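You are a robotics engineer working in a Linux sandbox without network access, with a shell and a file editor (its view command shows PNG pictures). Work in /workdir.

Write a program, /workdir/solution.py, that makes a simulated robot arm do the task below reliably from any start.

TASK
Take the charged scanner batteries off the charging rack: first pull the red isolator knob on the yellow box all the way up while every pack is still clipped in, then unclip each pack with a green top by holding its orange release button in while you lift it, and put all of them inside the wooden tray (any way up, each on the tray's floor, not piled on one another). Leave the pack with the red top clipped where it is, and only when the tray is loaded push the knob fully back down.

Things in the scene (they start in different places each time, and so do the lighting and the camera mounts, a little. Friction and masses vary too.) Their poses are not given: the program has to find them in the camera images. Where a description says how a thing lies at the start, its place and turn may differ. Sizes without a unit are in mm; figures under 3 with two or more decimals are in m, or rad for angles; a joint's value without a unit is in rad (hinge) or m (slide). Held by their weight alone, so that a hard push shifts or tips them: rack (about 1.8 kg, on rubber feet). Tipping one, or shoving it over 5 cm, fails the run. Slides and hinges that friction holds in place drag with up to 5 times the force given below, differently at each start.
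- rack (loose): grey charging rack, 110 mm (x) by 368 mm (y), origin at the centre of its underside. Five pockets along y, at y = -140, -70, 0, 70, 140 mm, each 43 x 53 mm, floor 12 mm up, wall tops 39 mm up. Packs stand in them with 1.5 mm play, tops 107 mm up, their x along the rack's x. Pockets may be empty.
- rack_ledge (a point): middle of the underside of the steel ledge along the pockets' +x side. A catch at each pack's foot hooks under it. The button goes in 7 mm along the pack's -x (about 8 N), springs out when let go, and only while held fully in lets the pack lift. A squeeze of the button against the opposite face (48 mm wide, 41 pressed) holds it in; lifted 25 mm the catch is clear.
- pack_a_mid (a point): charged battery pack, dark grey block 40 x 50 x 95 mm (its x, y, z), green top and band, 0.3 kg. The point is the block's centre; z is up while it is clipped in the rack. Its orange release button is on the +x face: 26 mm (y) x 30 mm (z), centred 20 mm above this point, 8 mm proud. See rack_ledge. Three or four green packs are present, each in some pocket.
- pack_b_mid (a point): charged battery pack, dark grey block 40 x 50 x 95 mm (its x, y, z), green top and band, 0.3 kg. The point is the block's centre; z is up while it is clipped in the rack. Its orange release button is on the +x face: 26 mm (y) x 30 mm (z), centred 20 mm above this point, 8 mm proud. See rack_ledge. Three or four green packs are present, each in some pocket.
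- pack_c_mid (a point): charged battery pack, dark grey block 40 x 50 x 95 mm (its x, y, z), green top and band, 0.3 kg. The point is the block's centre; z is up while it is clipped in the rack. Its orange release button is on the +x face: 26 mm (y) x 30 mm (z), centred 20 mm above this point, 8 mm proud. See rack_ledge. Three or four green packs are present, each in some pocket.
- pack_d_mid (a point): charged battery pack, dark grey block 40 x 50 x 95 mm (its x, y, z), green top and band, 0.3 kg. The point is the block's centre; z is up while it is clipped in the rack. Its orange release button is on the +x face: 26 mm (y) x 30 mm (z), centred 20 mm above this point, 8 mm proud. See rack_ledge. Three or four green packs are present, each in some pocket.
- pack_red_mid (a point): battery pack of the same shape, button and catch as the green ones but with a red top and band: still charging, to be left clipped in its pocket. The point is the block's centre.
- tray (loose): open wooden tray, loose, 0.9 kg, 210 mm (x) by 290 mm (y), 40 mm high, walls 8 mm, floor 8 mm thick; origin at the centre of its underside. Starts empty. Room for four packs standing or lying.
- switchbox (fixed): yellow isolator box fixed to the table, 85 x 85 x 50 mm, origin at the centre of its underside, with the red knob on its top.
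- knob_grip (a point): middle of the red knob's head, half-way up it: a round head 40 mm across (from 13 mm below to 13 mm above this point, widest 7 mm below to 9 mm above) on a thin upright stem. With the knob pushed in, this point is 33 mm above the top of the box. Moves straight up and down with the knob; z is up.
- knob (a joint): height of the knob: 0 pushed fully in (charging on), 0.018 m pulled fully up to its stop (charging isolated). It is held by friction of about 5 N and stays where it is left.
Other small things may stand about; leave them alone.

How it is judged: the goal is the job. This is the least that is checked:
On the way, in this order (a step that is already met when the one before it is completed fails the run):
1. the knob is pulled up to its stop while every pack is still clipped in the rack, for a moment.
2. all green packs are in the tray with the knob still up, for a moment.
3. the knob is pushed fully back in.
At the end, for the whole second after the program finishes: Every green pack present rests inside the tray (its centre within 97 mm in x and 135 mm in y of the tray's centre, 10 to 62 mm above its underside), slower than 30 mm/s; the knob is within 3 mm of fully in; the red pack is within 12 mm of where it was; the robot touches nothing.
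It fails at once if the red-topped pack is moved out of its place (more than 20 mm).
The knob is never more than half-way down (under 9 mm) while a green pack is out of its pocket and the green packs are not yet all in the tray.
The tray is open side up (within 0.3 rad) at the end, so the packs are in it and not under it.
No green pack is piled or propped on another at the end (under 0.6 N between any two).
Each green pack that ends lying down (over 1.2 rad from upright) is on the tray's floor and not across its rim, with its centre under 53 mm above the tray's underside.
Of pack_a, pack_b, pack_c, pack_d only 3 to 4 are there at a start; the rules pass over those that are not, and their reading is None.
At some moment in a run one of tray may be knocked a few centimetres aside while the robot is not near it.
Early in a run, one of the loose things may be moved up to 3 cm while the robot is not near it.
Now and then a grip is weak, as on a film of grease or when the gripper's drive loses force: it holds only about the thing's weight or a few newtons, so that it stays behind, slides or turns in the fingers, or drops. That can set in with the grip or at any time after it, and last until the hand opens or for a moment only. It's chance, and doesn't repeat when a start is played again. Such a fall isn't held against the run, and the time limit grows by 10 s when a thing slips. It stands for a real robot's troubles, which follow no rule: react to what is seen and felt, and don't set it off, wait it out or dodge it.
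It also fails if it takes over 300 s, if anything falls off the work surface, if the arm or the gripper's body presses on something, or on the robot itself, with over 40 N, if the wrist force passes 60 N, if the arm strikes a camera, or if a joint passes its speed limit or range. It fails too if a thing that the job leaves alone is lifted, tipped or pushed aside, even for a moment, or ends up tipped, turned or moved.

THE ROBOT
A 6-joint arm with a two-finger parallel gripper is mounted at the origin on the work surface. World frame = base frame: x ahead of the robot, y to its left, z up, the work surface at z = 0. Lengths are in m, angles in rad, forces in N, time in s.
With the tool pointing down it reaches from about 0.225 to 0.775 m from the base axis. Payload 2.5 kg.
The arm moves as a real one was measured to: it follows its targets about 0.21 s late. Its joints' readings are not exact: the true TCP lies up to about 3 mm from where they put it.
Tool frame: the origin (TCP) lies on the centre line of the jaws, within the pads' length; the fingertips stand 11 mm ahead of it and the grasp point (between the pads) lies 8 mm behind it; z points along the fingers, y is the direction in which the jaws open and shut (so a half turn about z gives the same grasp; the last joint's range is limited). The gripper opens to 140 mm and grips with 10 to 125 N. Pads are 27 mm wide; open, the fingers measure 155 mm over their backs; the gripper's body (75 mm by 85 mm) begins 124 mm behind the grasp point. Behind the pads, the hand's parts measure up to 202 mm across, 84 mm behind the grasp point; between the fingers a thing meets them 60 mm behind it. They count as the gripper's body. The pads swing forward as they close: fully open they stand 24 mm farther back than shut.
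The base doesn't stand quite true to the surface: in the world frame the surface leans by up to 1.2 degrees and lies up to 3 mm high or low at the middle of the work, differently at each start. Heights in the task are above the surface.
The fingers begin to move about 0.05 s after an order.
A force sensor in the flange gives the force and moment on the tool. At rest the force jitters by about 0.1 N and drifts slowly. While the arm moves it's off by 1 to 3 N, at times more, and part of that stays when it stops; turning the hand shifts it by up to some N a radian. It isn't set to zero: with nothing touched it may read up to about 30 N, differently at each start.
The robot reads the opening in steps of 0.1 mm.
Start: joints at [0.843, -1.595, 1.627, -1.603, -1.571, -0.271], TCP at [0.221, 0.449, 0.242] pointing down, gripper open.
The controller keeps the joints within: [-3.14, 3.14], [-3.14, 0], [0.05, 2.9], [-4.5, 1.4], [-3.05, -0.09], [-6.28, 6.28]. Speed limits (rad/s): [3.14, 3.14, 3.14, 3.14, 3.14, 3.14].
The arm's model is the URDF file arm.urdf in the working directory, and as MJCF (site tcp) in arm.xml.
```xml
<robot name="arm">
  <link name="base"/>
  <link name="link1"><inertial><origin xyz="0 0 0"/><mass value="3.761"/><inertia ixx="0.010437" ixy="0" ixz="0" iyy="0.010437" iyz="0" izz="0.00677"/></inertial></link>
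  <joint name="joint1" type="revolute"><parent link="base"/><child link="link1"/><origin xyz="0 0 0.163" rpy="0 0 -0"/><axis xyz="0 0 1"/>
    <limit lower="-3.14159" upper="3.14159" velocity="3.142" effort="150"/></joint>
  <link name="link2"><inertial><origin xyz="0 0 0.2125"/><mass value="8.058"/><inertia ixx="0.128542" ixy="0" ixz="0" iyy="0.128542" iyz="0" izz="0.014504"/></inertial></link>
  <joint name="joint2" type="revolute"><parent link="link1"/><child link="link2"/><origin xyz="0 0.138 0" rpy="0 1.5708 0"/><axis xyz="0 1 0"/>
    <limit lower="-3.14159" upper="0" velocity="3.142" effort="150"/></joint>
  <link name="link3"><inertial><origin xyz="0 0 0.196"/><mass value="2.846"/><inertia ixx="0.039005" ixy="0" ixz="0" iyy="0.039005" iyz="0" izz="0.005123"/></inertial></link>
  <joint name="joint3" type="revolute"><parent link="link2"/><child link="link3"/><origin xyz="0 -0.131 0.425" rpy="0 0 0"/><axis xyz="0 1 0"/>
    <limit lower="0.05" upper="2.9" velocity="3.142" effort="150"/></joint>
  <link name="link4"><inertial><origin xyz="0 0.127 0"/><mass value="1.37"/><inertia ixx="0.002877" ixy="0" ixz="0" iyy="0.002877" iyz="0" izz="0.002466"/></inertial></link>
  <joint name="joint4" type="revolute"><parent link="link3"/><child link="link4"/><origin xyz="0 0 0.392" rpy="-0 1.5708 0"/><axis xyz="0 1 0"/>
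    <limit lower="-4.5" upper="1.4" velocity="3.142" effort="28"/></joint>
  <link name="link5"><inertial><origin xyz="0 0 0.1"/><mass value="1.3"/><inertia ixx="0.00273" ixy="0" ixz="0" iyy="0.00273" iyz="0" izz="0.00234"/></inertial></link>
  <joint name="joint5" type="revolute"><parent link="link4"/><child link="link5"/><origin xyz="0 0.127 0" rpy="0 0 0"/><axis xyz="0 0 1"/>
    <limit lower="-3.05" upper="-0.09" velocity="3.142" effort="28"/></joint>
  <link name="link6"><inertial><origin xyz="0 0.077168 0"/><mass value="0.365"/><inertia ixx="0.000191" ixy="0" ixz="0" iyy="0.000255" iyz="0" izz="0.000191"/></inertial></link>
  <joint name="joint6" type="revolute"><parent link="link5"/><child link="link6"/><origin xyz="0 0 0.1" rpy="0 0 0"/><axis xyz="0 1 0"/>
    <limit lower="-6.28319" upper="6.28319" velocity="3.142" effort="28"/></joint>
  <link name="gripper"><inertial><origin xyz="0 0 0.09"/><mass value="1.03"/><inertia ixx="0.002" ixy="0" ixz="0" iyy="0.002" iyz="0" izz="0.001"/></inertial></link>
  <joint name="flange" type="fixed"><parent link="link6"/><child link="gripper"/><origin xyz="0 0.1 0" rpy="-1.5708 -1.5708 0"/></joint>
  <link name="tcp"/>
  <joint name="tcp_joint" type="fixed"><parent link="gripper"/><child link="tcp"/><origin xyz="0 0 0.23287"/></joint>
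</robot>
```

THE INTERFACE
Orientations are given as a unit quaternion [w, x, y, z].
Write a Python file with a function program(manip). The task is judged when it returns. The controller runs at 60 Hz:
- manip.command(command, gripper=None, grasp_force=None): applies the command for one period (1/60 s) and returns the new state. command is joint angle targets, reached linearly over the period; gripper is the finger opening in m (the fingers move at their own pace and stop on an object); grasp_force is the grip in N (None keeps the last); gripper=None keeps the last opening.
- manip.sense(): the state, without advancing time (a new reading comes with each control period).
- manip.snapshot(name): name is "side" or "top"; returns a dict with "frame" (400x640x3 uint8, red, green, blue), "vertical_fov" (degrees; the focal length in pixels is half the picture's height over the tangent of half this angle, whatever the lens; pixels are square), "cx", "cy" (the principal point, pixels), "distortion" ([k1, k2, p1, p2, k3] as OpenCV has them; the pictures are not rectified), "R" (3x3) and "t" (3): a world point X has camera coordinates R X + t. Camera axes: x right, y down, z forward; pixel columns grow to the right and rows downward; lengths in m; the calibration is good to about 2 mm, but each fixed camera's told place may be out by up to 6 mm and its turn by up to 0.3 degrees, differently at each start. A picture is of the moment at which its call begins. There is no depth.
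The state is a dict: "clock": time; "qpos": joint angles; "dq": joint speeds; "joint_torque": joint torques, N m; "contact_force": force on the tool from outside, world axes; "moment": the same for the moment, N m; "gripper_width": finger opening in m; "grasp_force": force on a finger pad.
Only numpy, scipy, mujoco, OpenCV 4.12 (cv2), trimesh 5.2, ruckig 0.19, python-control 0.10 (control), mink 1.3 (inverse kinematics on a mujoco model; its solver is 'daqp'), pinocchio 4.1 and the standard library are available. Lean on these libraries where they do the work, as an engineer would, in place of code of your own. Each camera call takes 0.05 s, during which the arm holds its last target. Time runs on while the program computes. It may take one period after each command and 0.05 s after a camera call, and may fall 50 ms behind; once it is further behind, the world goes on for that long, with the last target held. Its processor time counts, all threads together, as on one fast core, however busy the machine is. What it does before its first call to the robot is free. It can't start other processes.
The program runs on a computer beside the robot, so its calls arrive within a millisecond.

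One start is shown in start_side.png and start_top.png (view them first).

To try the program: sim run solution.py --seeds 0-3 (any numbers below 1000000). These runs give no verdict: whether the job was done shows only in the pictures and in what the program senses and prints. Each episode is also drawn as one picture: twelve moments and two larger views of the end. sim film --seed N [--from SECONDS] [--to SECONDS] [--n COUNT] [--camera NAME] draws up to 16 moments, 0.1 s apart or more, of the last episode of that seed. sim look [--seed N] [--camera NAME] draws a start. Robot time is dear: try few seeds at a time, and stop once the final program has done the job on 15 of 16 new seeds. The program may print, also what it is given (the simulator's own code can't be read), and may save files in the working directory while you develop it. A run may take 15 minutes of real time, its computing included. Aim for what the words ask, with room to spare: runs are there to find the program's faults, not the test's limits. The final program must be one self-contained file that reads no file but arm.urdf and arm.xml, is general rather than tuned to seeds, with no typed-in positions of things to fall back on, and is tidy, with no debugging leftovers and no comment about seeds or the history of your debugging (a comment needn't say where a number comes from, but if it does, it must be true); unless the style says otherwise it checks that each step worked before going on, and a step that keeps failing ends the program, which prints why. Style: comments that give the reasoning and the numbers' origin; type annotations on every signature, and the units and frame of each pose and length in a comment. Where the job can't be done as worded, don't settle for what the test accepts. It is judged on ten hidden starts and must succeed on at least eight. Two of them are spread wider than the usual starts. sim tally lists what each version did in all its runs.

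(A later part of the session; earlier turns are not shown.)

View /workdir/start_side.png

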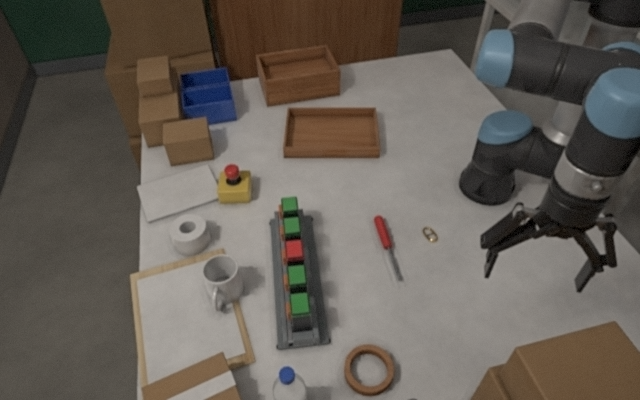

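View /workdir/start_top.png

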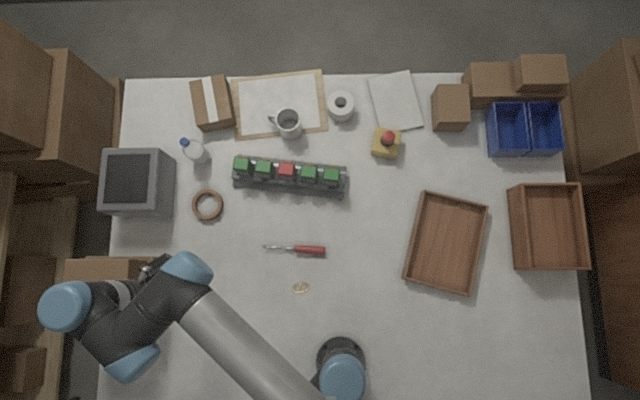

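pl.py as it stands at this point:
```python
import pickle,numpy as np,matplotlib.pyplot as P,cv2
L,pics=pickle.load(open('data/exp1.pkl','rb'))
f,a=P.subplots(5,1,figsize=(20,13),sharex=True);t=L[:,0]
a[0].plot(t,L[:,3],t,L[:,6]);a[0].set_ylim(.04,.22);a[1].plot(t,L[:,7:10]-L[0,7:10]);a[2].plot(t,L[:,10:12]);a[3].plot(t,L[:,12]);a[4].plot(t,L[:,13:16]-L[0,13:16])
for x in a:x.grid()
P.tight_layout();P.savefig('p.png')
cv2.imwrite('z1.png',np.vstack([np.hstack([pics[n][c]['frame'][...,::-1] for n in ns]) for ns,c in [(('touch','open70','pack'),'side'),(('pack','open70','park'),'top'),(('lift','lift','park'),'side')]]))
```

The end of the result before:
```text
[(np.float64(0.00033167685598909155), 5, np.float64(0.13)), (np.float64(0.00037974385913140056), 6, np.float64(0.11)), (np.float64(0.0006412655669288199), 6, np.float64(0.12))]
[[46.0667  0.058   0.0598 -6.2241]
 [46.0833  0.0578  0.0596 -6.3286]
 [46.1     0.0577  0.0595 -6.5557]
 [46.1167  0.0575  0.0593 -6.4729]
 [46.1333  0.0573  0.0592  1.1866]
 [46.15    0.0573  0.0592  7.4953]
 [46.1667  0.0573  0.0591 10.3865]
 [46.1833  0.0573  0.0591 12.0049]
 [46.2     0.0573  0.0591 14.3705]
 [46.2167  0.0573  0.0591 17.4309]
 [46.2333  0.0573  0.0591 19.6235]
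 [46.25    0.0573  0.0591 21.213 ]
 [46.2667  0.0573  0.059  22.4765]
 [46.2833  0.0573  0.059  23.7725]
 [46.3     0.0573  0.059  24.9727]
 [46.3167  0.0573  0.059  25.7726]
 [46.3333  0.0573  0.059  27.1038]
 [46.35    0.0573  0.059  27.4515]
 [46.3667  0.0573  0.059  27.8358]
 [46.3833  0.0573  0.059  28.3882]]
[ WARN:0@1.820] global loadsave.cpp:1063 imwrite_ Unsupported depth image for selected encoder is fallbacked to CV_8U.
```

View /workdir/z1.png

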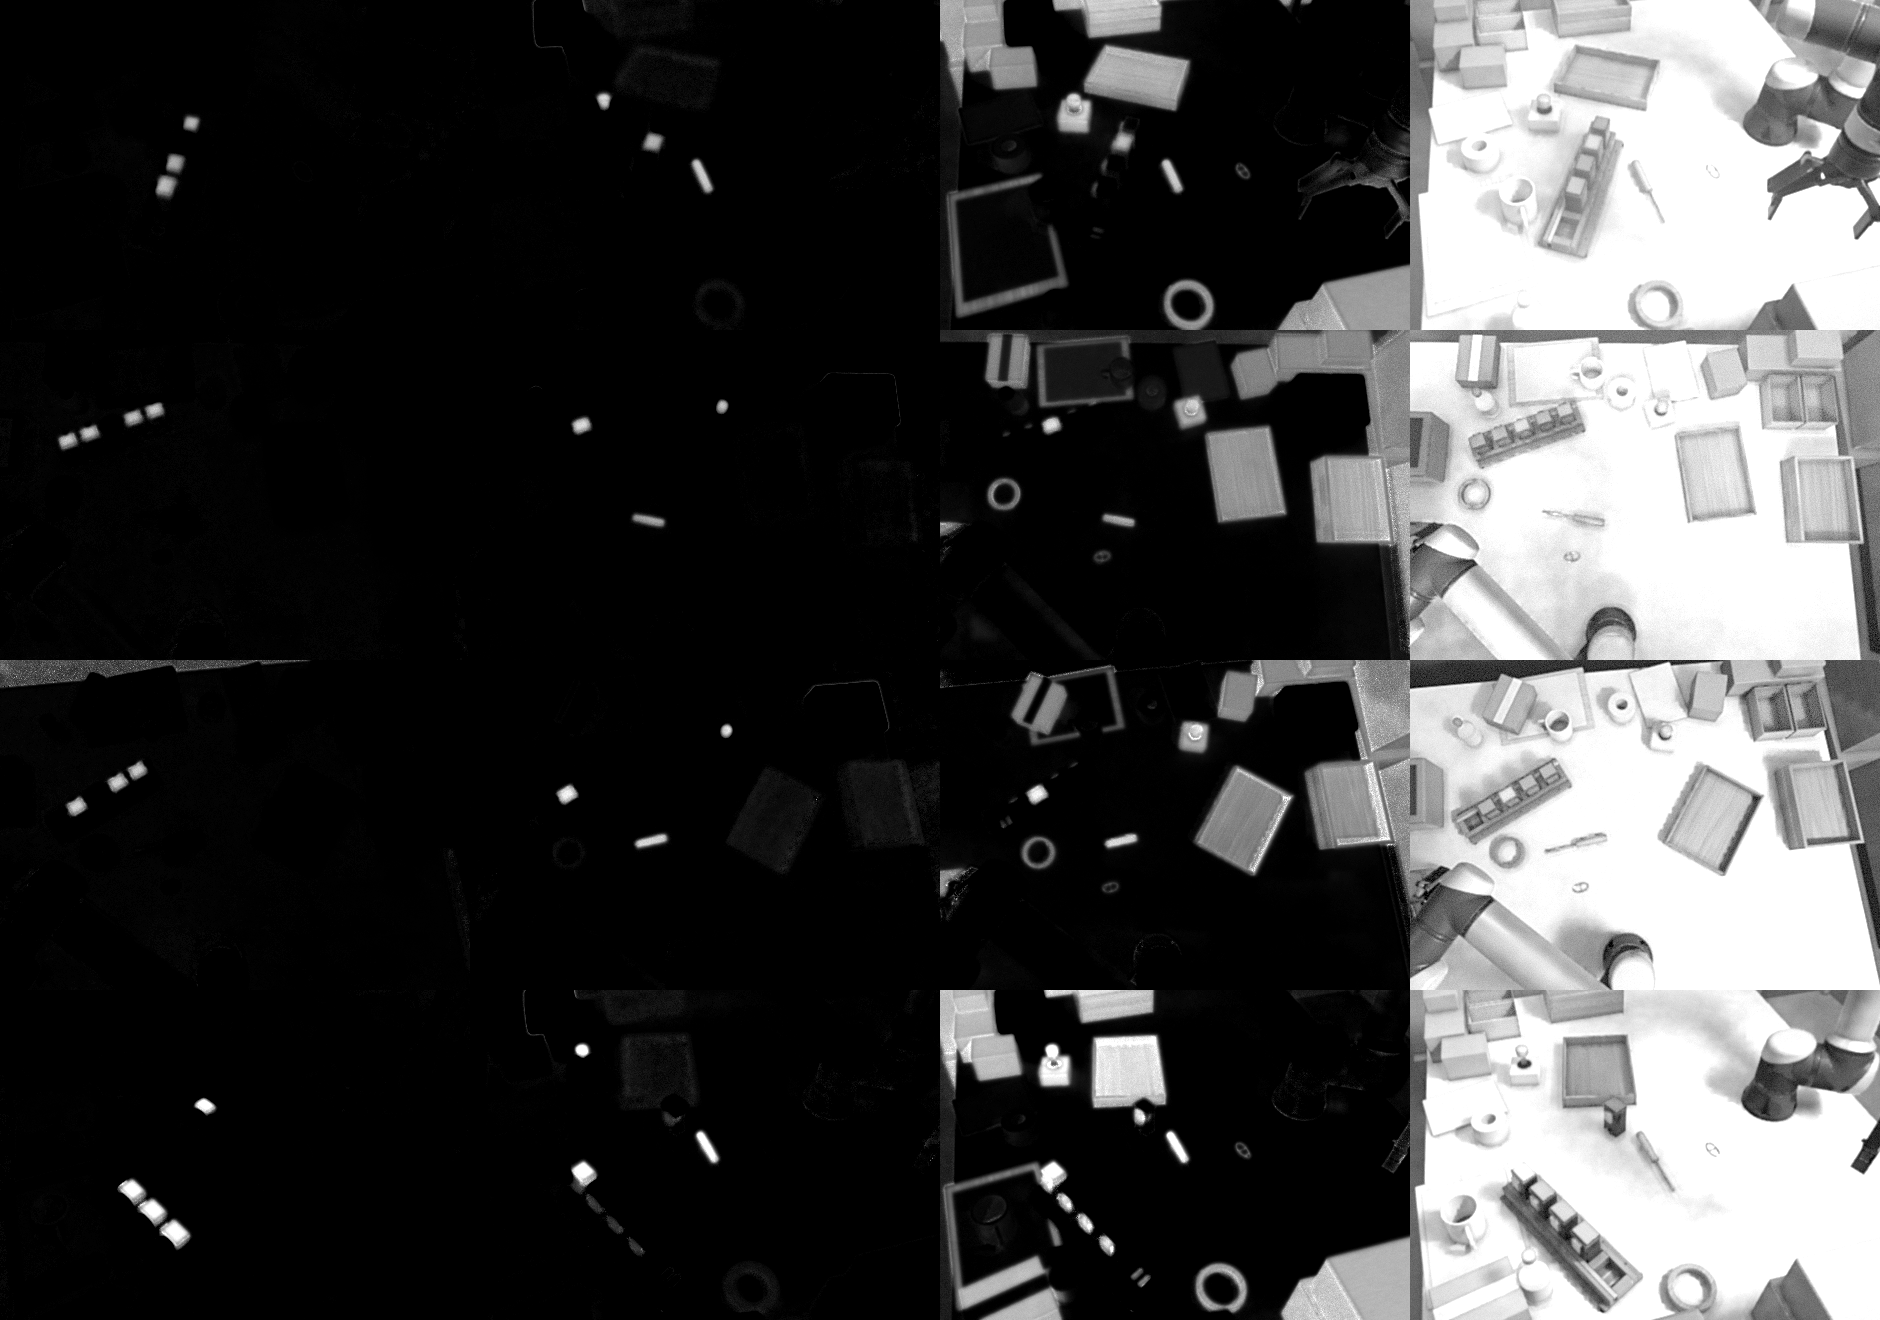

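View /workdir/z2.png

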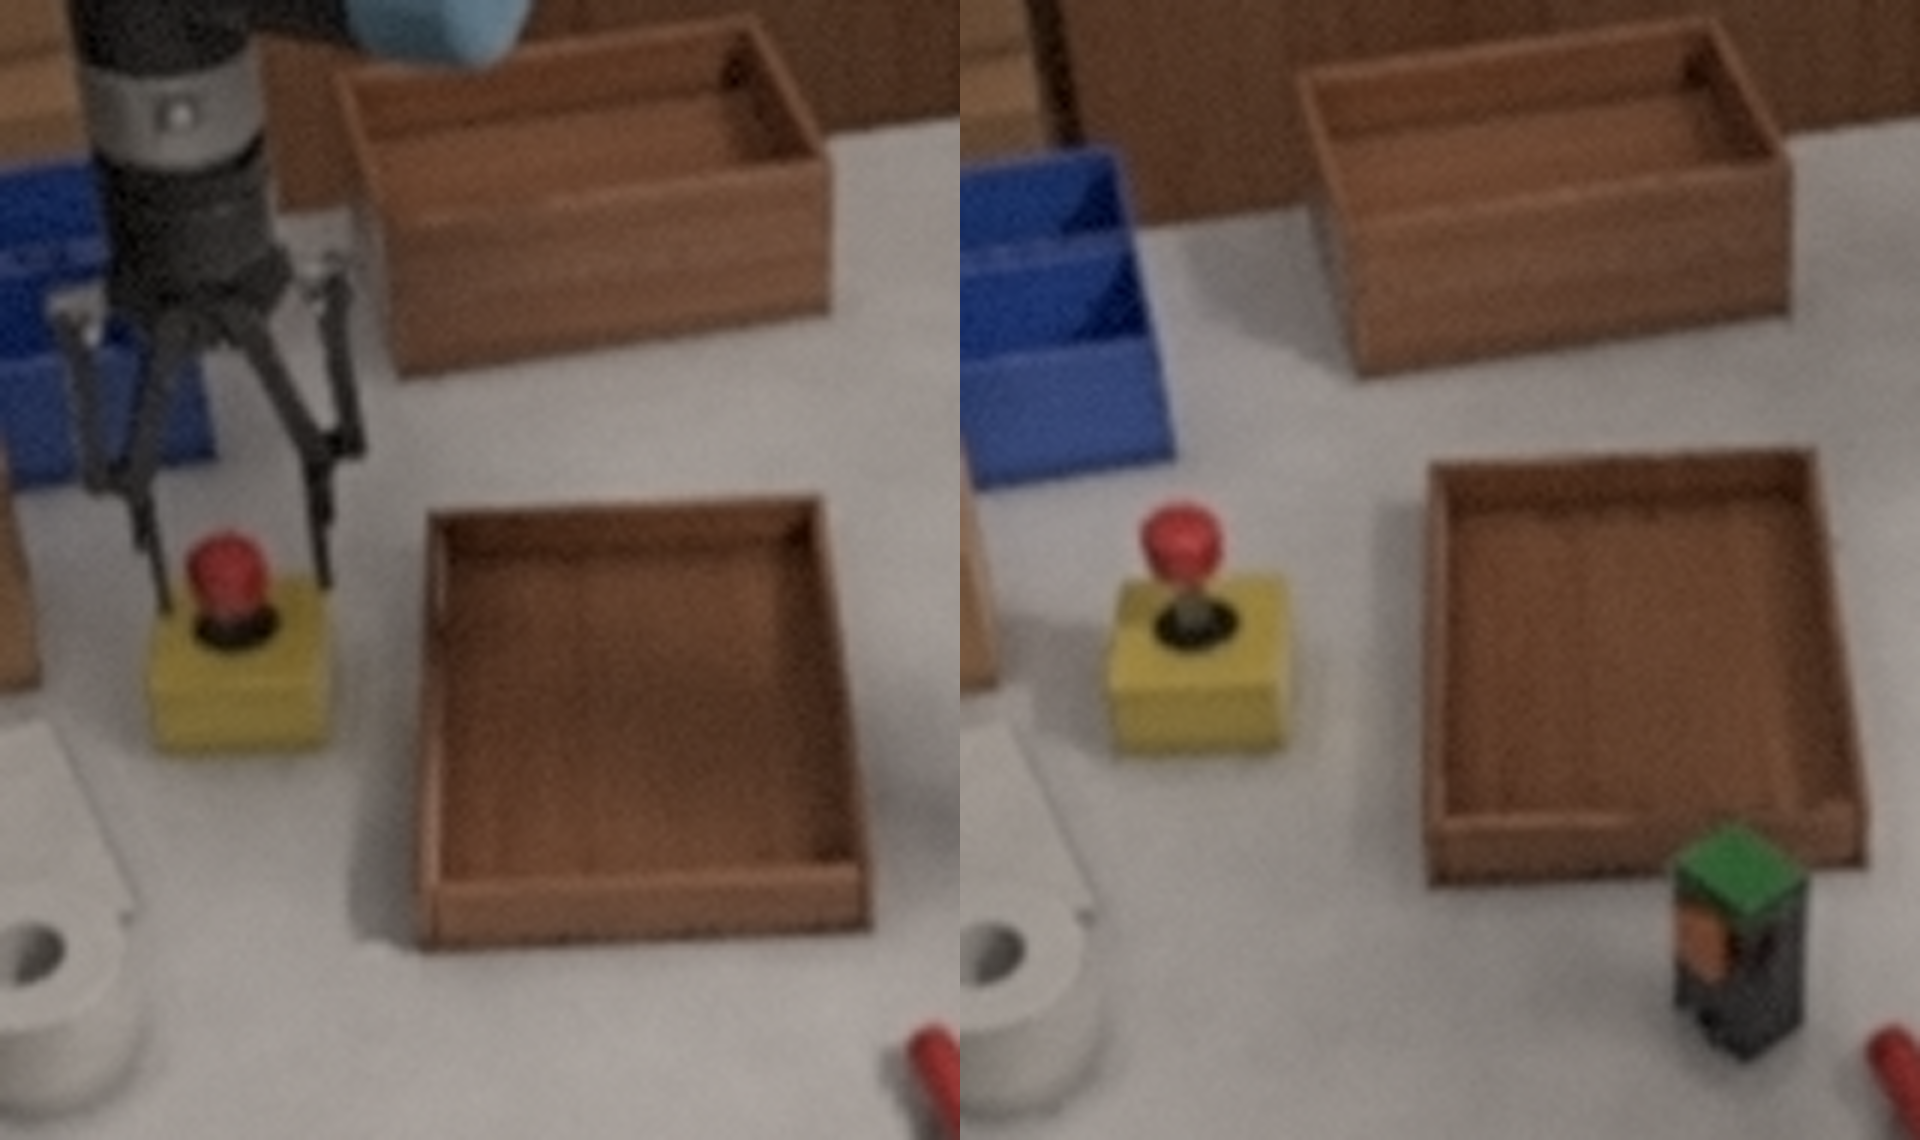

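```bash
cd /workdir; mkdir -p src; cat > src/a_vision.py <<'E'
"""Isolate the charger, move the green packs from the rack to the tray, switch on again.

The cameras may be out by a centimetre, so the knob, which is fixed to the table, is
located by touch and used to correct them. After that the program repeats: look, choose
one pack that is not yet properly in the tray, move it. A knocked tray or a dropped pack
needs no special case, since the next look shows it.

Units: m, rad, N, s. Positions and rotations are in the world frame (the robot's base,
z up) unless a comment names another frame. A yaw is a turn about world z, from world x.
"""
from dataclasses import dataclass
from itertools import product
from typing import Any, Callable, Optional

import cv2
import mujoco
import numpy as np
from scipy.spatial.transform import Rotation

Array = np.ndarray
UP = np.array([0.0, 0.0, 1.0])

# Sizes from the task description, m, each in its own thing's frame.
PACK_HALF = np.array([0.020, 0.025, 0.0475])
BUTTON_MID = np.array([0.024, 0.0, 0.020])
BUTTON_HALF = np.array([0.004, 0.013, 0.015])
PRESSED_WIDTH = 0.041
POCKET_PITCH = 0.070
CLIPPED_HEIGHT = 0.0595          # a clipped pack's centre above the table
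RACK_HALF = np.array([0.055, 0.184, 0.0195])
TRAY_HALF = np.array([0.105, 0.145, 0.020])
TRAY_WALL = 0.008                # the floor is as thick
KNOB_HEIGHT = 0.083              # middle of the pushed-in head above the table
KNOB_HALF_HEIGHT = 0.013
KNOB_WIDTH = 0.040
KNOB_TRAVEL = 0.018
TIP_AHEAD = 0.011                # fingertips beyond the TCP, along the tool's z
REACH = (0.225, 0.775)           # from the base axis, tool down

BAND_HEIGHT = 0.005              # m, coloured band below a pack's top, judged from pictures


class StepFailed(Exception):
    """A step did not work; the message says why."""


# ---------------------------------------------------------------- geometry

def yaw_matrix(yaw: Any) -> Array:
    """Rotation matrix for a yaw, or a stack of them for an array of yaws."""
    return Rotation.from_rotvec(np.multiply.outer(yaw, UP)).as_matrix()


def heading(yaw: float) -> Array:
    """Level unit vector at a yaw."""
    return np.array([np.cos(yaw), np.sin(yaw), 0.0])


def yaw_of(vector: Array) -> float:
    return float(np.arctan2(vector[1], vector[0]))


def at_height(point: Array, z: float) -> Array:
    return np.array([point[0], point[1], z])


@dataclass
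class Box:
    """A block in the world: the pose of a pack or the tray, or an obstacle."""
    mid: Array    # centre, m, world
    rot: Array    # columns are the block's axes in the world
    half: Array   # half sizes, m, along its own axes

    def local(self, points: Array) -> Array:
        """World points in the block's frame."""
        return (points - self.mid) @ self.rot

    def lattice(self, count: int = 2) -> Array:
        """World points filling the block, `count` along each edge (2 gives the corners)."""
        unit = np.array(list(product(np.linspace(-1, 1, count), repeat=3)))
        return self.mid + (unit * self.half) @ self.rot.T

    def distance(self, points: Array) -> Array:
        """Distance, m, of world points from the block; negative inside."""
        out = np.abs(self.local(points)) - self.half
        return np.linalg.norm(np.maximum(out, 0), axis=-1) + np.minimum(out.max(axis=-1), 0)

    def half_height(self) -> float:
        return float(np.abs(self.rot[2]) @ self.half)


def maximise(score: Callable[[Array], Array], start: Array, spread: Any,
             rounds: int = 16) -> tuple[Array, float]:
    """Cross-entropy search; image scores are too bumpy for a gradient method.

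    `score` rates a whole batch of parameter rows at once.
    """
    rng = np.random.default_rng(0)
    mean, cov = np.array(start, float), np.diag(np.square(spread))
    best, best_score = mean, -np.inf
    for _ in range(rounds):
        trial = rng.multivariate_normal(mean, cov, 100)
        trial[0] = best
        scores = score(trial)
        order = np.argsort(-scores)
        best, best_score = trial[order[0]], float(scores[order[0]])
        # Spread is taken about the old mean, so it stays wide while the search travels.
        steps = trial[order[:15]] - mean
        mean, cov = mean + steps.mean(axis=0), 0.3 * cov + 0.7 * steps.T @ steps / len(steps)
    return best, best_score


# ---------------------------------------------------------------- cameras

def soft_sign(value: Array, width: float) -> Array:
    return np.clip(value / width, -1, 1).astype(np.float32)


class View:
    """One camera's picture, turned into colour maps, with its calibration."""

    def __init__(self, shots: list[dict], shift: Array) -> None:
        """`shots` are averaged against noise; `shift` (m, world) corrects the camera's place."""
        shot = shots[0]
        self.rot = np.asarray(shot["R"])                      # world to camera
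        self.eye = shift - self.rot.T @ shot["t"]             # m, world
        self.distortion = np.asarray(shot["distortion"], float)
        focal = shot["frame"].shape[0] / 2 / np.tan(np.radians(shot["vertical_fov"]) / 2)
        self.matrix = np.array([[focal, 0, shot["cx"]], [0, focal, shot["cy"]], [0, 0, 1]])

        # The middle of both pictures is mostly pale table: dividing by its colour takes
        # out the strength and tint of the light.
        image = np.mean([s["frame"] for s in shots], axis=0, dtype=np.float32)
        middle = image[100:340:4, 160:480:4].reshape(-1, 3)
        brightness = middle.sum(axis=1)
        self.image = image / np.median(middle[brightness > np.median(brightness)], axis=0)
        r, g, b = cv2.split(self.image)
        value = np.maximum(np.maximum(r, g), b)
        scale = value + 0.1                                   # keeps black from amplifying noise
        warmth = (r - b) / scale
        greenness = (g - np.maximum(r, b)) / scale
        # Each map runs from -1 (not this colour) to 1; the thresholds suit sample pictures.
        self.maps = {
            "green": soft_sign(greenness - 0.10, 0.10),
            "red": soft_sign((r - g - 1.5 * np.abs(g - b)) / scale - 0.22, 0.15),
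            "yellow": soft_sign((np.minimum(r, g) - b - np.abs(r - g)) / scale - 0.14, 0.10),
            "wood": soft_sign(warmth - 0.18, 0.18),
            "orange": soft_sign(warmth - 0.20, 0.20),
            "dark": np.minimum(soft_sign(0.58 - value, 0.15),
                               soft_sign(0.20 - np.maximum(warmth, greenness), 0.12)),
        }

    def project(self, points: Array) -> tuple[Array, Array]:
        """Pixel columns and rows of world points (cv2.projectPoints is slow on big batches)."""
        cam = ((points - self.eye).reshape(-1, 3) @ self.rot.T).astype(np.float32)
        x, y = cam[:, 0] / cam[:, 2], cam[:, 1] / cam[:, 2]
        k1, k2, p1, p2, k3 = self.distortion.tolist()
        (focal, _, cx), (_, _, cy), _ = self.matrix.tolist()
        rr = x * x + y * y
        gain = 1 + rr * (k1 + rr * (k2 + rr * k3)) + 2 * (p1 * y + p2 * x)
        cols, rows = focal * (x * gain + p2 * rr) + cx, focal * (y * gain + p1 * rr) + cy
        return cols.reshape(points.shape[:-1]), rows.reshape(points.shape[:-1])

    def sample(self, colour: str, points: Array) -> Array:
        """A colour map's values at an (n, m, 3) array of world points; 0 off the picture."""
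        return cv2.remap(self.maps[colour], *self.project(points), cv2.INTER_LINEAR)

    def rays(self, pixels: Array) -> Array:
        """Unit directions, world, through (n, 2) pixels."""
        flat = cv2.undistortPoints(np.asarray(pixels, float).reshape(-1, 1, 2),
                                   self.matrix, self.distortion)[:, 0]
        rays = np.c_[flat, np.ones(len(flat))] @ self.rot
        return rays / np.linalg.norm(rays, axis=1, keepdims=True)

    def on_plane(self, pixels: Array, z: float) -> Array:
        """World points at height z seen at (n, 2) pixels."""
        rays = self.rays(pixels)
        return self.eye + rays * (z - self.eye[2]) / rays[:, 2:]

    def blobs(self, colour: str, z: float) -> list[Array]:
        """Centres of the patches of a colour, as world points on the plane at height z."""
        mask = cv2.morphologyEx((self.maps[colour] > 0).astype(np.uint8), cv2.MORPH_OPEN,
                                np.ones((3, 3), np.uint8))
        _, _, stats, centres = cv2.connectedComponentsWithStats(mask)
        return [self.on_plane(centre, z)[0]
                for centre, area in zip(centres[1:], stats[1:, cv2.CC_STAT_AREA])
                if 30 < area < 1500]


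Views = dict[str, View]


# ---------------------------------------------------------------- finding the knob

def sight_knob(view: View, near: Array) -> Array:
    """Unit direction, world, from a camera to the knob's head, expected at `near`."""
    blobs = [p for p in view.blobs("red", near[2]) if np.linalg.norm(p - near) < 0.05]
    if not blobs:
        raise StepFailed("the knob is not to be seen where it should be")
    ray = min(blobs, key=lambda p: np.linalg.norm(p - near)) - view.eye
    return ray / np.linalg.norm(ray)


def find_knob(views: Views) -> Array:
    """Middle of the knob's head, m, world: the red patch with yellow all round its foot."""
    # A ring on the box's top, 33 mm below the head and inside the 85 mm square.
    ring = np.array([0.034 * heading(a) - 0.033 * UP for a in np.linspace(0, 2 * np.pi, 24)])
    blobs = np.array(views["top"].blobs("red", KNOB_HEIGHT))
    if not len(blobs):
        raise StepFailed("nothing red is in view")
    yellow = np.mean([v.sample("yellow", blobs[:, None] + ring) > 0 for v in views.values()],
                     axis=(0, 2))
    if yellow.max() < 0.2:
        raise StepFailed("no red knob on a yellow box is in view")
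    # Least-squares meeting point of the two lines of sight.
    rays = [sight_knob(view, blobs[yellow.argmax()]) for view in views.values()]
    across = [np.eye(3) - np.outer(ray, ray) for ray in rays]
    return np.linalg.solve(sum(across), sum(a @ v.eye for a, v in zip(across, views.values())))


def knob_rise(views: Views, knob: Array) -> float:
    """How far, m, the head is seen above its pushed-in place `knob`."""
    side = views["side"]
    ray = sight_knob(side, knob + KNOB_TRAVEL / 2 * UP)
    return float(np.linalg.lstsq(np.c_[ray, -UP], knob - side.eye, rcond=None)[0][1])


# ---------------------------------------------------------------- finding the tray

def outline_score(views: Views, poses: Array, margin: float) -> Array:
    """Wood just inside the tray's outline less wood `margin` (m) outside it, at most 1.

    Each row of `poses` is x, y, z of the middle of the underside, and yaw.
    """
    normals = np.repeat([[1, 0, 0], [-1, 0, 0], [0, 1, 0], [0, -1, 0]], 14, axis=0)
    along = np.tile(np.linspace(-0.9, 0.9, 14), 4)[:, None] * np.cross(normals, UP)
    to_world = yaw_matrix(poses[:, 3]).transpose(0, 2, 1)
    foot = poses[:, None, :3] + ((normals + along) * TRAY_HALF) @ to_world
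    outward = normals @ to_world
    total = np.zeros(len(poses))
    for view in views.values():
        # A wall that faces the camera ends the outline at its foot, the others at the rim.
        away = np.sum((view.eye - foot) * outward, axis=-1, keepdims=True) < 0
        edge = foot + away * 2 * TRAY_HALF[2] * UP
        total += np.mean(view.sample("wood", edge - margin * outward)
                         - view.sample("wood", edge + margin * outward), axis=1)
    return total / (2 * len(views))


def tray_guesses(views: Views) -> list[Array]:
    """The few best-matching rough poses (x, y, z, yaw) over all the wood within reach."""
    grid = np.mgrid[-0.2:0.8:0.02, -0.8:0.8:0.02, 0:1].reshape(3, -1).T
    grid = grid[np.linalg.norm(grid, axis=1) < REACH[1]]
    grid = grid[views["top"].sample("wood", grid[None] + TRAY_WALL * UP)[0] > 0]
    poses = np.array([[*p, yaw] for p in grid for yaw in np.arange(18) * np.pi / 18])
    if not len(poses):
        raise StepFailed("nothing wooden is in view")
    poses = poses[np.argsort(-outline_score(views, poses, 0.018))]
    guesses = []
    while len(poses) and len(guesses) < 3:
        guesses.append(poses[0])
        poses = poses[np.linalg.norm(poses[:, :2] - poses[0, :2], axis=1) > 0.08]
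    return guesses


def find_tray(views: Views, last: Optional[Box] = None) -> Box:
    """Fit the tray's outline in both views, near its `last` pose if one is given.

    Other boxes have the tray's colour, but only the tray has its outline from both sides.
    """
    guesses = (tray_guesses(views) if last is None else
               [np.r_[last.mid - TRAY_HALF[2] * UP, yaw_of(last.rot[:, 0])]])
    fits = []
    for guess in guesses:
        rough, _ = maximise(lambda p: outline_score(views, p, 0.015), guess,
                            [0.025, 0.025, 0.001, 0.12], rounds=8)
        fits.append(maximise(lambda p: outline_score(views, p, 0.005), rough,
                             [0.006, 0.006, 0.004, 0.03], rounds=10))
    pose, score = max(fits, key=lambda fit: fit[1])
    if score < 0.25:
        raise StepFailed("the tray is not in view")
    return Box(pose[:3] + TRAY_HALF[2] * UP, yaw_matrix(pose[3]), TRAY_HALF)


# ---------------------------------------------------------------- finding the packs

Skin = dict[str, tuple[Array, Array]]   # colour: points (m), normals times area (m^2), pack frame


def pack_skin(cap_colour: str, spacing: float) -> Skin:
    """A pack's surface as small patches, about `spacing` (m) wide, grouped by colour."""
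    band = BAND_HEIGHT / 2
    # Colour, centre, half sizes and the face (axis, sign) that is buried in another part.
    parts = [(cap_colour, (PACK_HALF[2] - band) * UP, at_height(PACK_HALF, band), (2, -1)),
             ("dark", -band * UP, PACK_HALF - band * UP, (2, 1)),
             ("orange", BUTTON_MID, BUTTON_HALF, (0, -1))]
    button = Box(BUTTON_MID, np.eye(3), BUTTON_HALF)
    skin = {}
    for colour, mid, half, buried in parts:
        counts = np.ceil(2 * half / spacing).astype(int)
        points, normals = [], []
        for axis, sign in product(range(3), (-1, 1)):
            if (axis, sign) != buried:
                ticks = [(2 * np.arange(n) + 1) / n - 1 for n in counts]
                ticks[axis] = [sign]
                face = mid + np.array(list(product(*ticks))) * half
                area = 4 * half.prod() / half[axis] / len(face)
                if colour == "dark":
                    face = face[button.distance(face) > 1e-6]
                points.extend(face)
                normals.extend([sign * area * np.eye(3)[axis]] * len(face))
        skin[colour] = (np.array(points), np.array(normals))
    return skin


GREEN_SKIN = pack_skin("green", 0.007)
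RED_SKIN = pack_skin("red", 0.007)
ROUGH_SKIN = pack_skin("green", 0.018)


def skin_score(views: Views, skin: Skin, mids: Array, rots: Array) -> Array:
    """Area, as the cameras see it, on which packs at these poses match less where they don't.

    The unit is one pack top seen squarely by each camera.
    """
    total = np.zeros(len(mids))
    for colour, (points, normals) in skin.items():
        world = mids[:, None] + points @ rots.transpose(0, 2, 1)
        for view in views.values():
            sight = np.einsum("ni,nij->nj", view.eye - mids, rots)     # pack frame
            sight /= np.linalg.norm(sight, axis=1, keepdims=True)
            total += np.sum(np.maximum(sight @ normals.T, 0) * view.sample(colour, world), axis=1)
    return total / (len(views) * 4 * PACK_HALF[0] * PACK_HALF[1])


@dataclass
class Rack:
    """The rack, described from the red pack, which never leaves it."""
    red: Box
    greens: list[int]    # pockets with a green pack, counted from the red one along the rack's y

    def pack(self, pocket: int) -> Box:
        offset = pocket * POCKET_PITCH * self.red.rot[:, 1]
        return Box(self.red.mid + offset, self.red.rot, PACK_HALF)

    def body(self) -> Box:
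        """A block that holds the rack, whichever end an empty pocket may be at."""
        first, last = max(self.greens + [0]) - 4, min(self.greens + [0]) + 4
        mid = self.pack(0).mid + (first + last) / 2 * POCKET_PITCH * self.red.rot[:, 1]
        longer = np.array([0, (last - first - 4) / 2 * POCKET_PITCH, 0])
        return Box(mid + (RACK_HALF[2] - CLIPPED_HEIGHT) * UP, self.red.rot, RACK_HALF + longer)


def pocket_score(views: Views, poses: Array, pocket: int, colour: str) -> Array:
    """Match of one colour of the pack in a pocket; `poses` are the red pack's x, y, z, yaw."""
    rots = yaw_matrix(poses[:, 3])
    skin = RED_SKIN if colour == "red" else GREEN_SKIN
    return skin_score(views, {colour: skin[colour]},
                      poses[:, :3] + pocket * POCKET_PITCH * rots[:, :, 1], rots)


def find_rack(views: Views, last: Optional[Rack] = None) -> Rack:
    """Find the row of tops: a red one with green ones at whole pocket pitches from it."""
    pockets = [-4, -3, -2, -1, 1, 2, 3, 4] if last is None else last.greens

    def row_score(poses: Array) -> Array:
        return pocket_score(views, poses, 0, "red") + sum(
            np.maximum(pocket_score(views, poses, k, "green"), 0) for k in pockets)

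    height = CLIPPED_HEIGHT if last is None else last.red.mid[2]
    mids = [at_height(p, height) for p in views["top"].blobs("red", height + PACK_HALF[2])]
    yaws = np.arange(-np.pi / 2, np.pi / 2, 0.03)
    if last is not None:
        mids = [p for p in mids if np.linalg.norm(p - last.red.mid) < 0.07]
        yaws = yaw_of(last.red.rot[:, 0]) + np.arange(-0.3, 0.3, 0.03)
    if not mids:
        raise StepFailed("the red pack is not in view")
    # The table's lean can put the rack about 10 mm above or below its nominal height.
    poses = np.array([[*(p + dz * UP), yaw] for p in mids for dz in (-0.01, 0, 0.01) for yaw in yaws])
    pose, _ = maximise(row_score, poses[row_score(poses).argmax()], [0.004, 0.004, 0.004, 0.02])
    greens = [k for k in pockets if pocket_score(views, pose[None], k, "green")[0] > 0.3]
    if last is None:
        # The tops look the same after a half turn; the buttons tell which way is +x.
        both = np.array([pose, pose + [0, 0, 0, np.pi]])
        pose = both[np.argmax(sum(pocket_score(views, both, k, "orange") for k in greens))]
    elif not greens:
        return Rack(last.red, [])     # one top alone says too little about the yaw
    return Rack(Box(pose[:3], yaw_matrix(pose[3]), PACK_HALF), greens)


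def blank_out(views: Views, pack: Box) -> None:
    """Make a pack's pixels count neither for nor against another pack, which it may hide."""
    corners = Box(pack.mid, pack.rot, pack.half + 0.002).lattice()
    for view in views.values():
        hull = cv2.convexHull(np.rint(np.c_[view.project(corners)]).astype(np.int32))
        for colour in GREEN_SKIN:
            cv2.fillConvexPoly(view.maps[colour], hull, 0.0)


def best_pack(views: Views, table: float, others: list[Box]) -> tuple[Box, float]:
    """The pose of a green pack that best explains the pictures, and its score.

    `table` is the surface's height, m; the pack can't be inside any of `others`.
    """
    top = views["top"]
    likely = cv2.blur(np.maximum(top.maps["green"], top.maps["dark"]), (3, 3))[::4, ::4]
    rows, cols = np.unravel_index(np.argsort(-likely, axis=None)[:150], likely.shape)
    pixels = 4.0 * np.c_[cols, rows][likely[rows, cols] > 0.3]
    if not len(pixels):
        raise StepFailed("a green pack is missing from both pictures")

    def rate(skin: Skin, mids: Array, rots: Array) -> Array:
        # Mild penalties settle what the coarse pictures leave open: a pack rests flat
        # unless it is seen not to, and does not sink into the table or its neighbours.
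        tilt = np.arccos(np.minimum(np.abs(rots[:, 2]).max(axis=1), 1))
        sunk = np.maximum(table - 0.008 - mids[:, 2] + np.abs(rots[:, 2]) @ PACK_HALF, 0)
        for other in others:
            sunk += np.maximum(0.016 - other.distance(mids), 0)
        return skin_score(views, skin, mids, rots) - 0.4 * np.minimum(tilt, 0.25) - 40 * sunk

    def refine(mid: Array, rot: Array) -> tuple[Box, float]:
        # Rows are the centre and a rotation vector (world) applied to `rot`.
        row, score = maximise(
            lambda p: rate(GREEN_SKIN, p[:, :3], Rotation.from_rotvec(p[:, 3:]).as_matrix() @ rot),
            np.r_[mid, 0, 0, 0], [0.006] * 3 + [0.15] * 3)
        return Box(row[:3], Rotation.from_rotvec(row[3:]).as_matrix() @ rot, PACK_HALF), score

    # Try each of the six faces down, on the table or 35 mm up on the rack or the tray's rim.
    starts = []
    for angles in [(0, 0), (180, 0), (90, 0), (-90, 0), (0, 90), (0, -90)]:
        face = Rotation.from_euler("xy", angles, degrees=True).as_matrix()
        turns = yaw_matrix(np.arange(12) * np.pi / 6) @ face
        places = np.vstack([top.on_plane(pixels, table + lift + np.abs(face[2]) @ PACK_HALF)
                            for lift in (0.006, 0.035)])
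        mids, rots = np.repeat(places, len(turns), axis=0), np.tile(turns, (len(places), 1, 1))
        scores = rate(ROUGH_SKIN, mids, rots)
        starts.append((scores.max(), mids[scores.argmax()], rots[scores.argmax()]))
    starts.sort(key=lambda start: -start[0])
    return max((refine(mid, rot) for _, mid, rot in starts[:3]), key=lambda fit: fit[1])


def find_loose_packs(views: Views, before: Views, rack: Rack, table: float, count: int) -> list[Box]:
    """Poses of the `count` green packs that are out of their pockets, any way up.

    `before` shows the scene with all packs clipped in. This uses up the views' colour maps.
    """
    for name, view in views.items():
        # What has looked the same all along (the dark rack, above all) is no sign of a pack.
        change = cv2.blur(np.abs(view.image - before[name].image).max(axis=2), (3, 3))
        for colour in GREEN_SKIN:
            view.maps[colour] = np.minimum(view.maps[colour], np.clip(change / 0.06 - 0.6, 0, 1))
    for pocket in rack.greens + [0]:
        blank_out(views, rack.pack(pocket))
    packs: list[Box] = []
    for _ in range(count):
        pack, score = best_pack(views, table, packs)
        if score < 0.4:
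            raise StepFailed("a green pack is missing from both pictures")
        blank_out(views, pack)
        packs.append(pack)
    return packs
E
cat > tv.py <<'E'
import pickle,glob,time
exec(open('src/a_vision.py').read())
Z=np.zeros(3)
for f in sorted(glob.glob('data/g_*')):
    d=pickle.load(open(f,'rb'));t=time.process_time();V={c:View(d[c][:3],Z) for c in('top','side')}
    k=find_knob(V);tr=find_tray(V);r=find_rack(V)
    print(k.round(4),tr.mid.round(4),outline_score(V,np.r_[tr.mid-.02*UP,yaw_of(tr.rot[:,0])][None],.005),r.red.mid.round(4),yaw_of(r.red.rot[:,0]),r.greens,[pocket_score(V,np.r_[r.red.mid,yaw_of(r.red.rot[:,0])][None],k,'green').round(2)[0] for k in r.greens],time.process_time()-t)
L,p=pickle.load(open('data/exp1.pkl','rb'));d=pickle.load(open('data/g_82473823.pkl','rb'))
B={c:View(d[c],Z) for c in('top','side')};V={c:View([p['park'][c]],Z) for c in B}
print(knob_rise(V,find_knob(B)),knob_rise(B,find_knob(B)));r=find_rack(V,find_rack(B));t=time.process_time();print(r.greens,find_loose_packs(V,B,r,0,1),time.process_time()-t)
E
OMP_NUM_THREADS=1 python3 tv.py
```

```text
Traceback (most recent call last):
  File "/workdir/tv.py", line 6, in <module>
    k=find_knob(V);tr=find_tray(V);r=find_rack(V)
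  File "<string>", line 214, in find_knob
StepFailed: no red knob on a yellow box is in view
```

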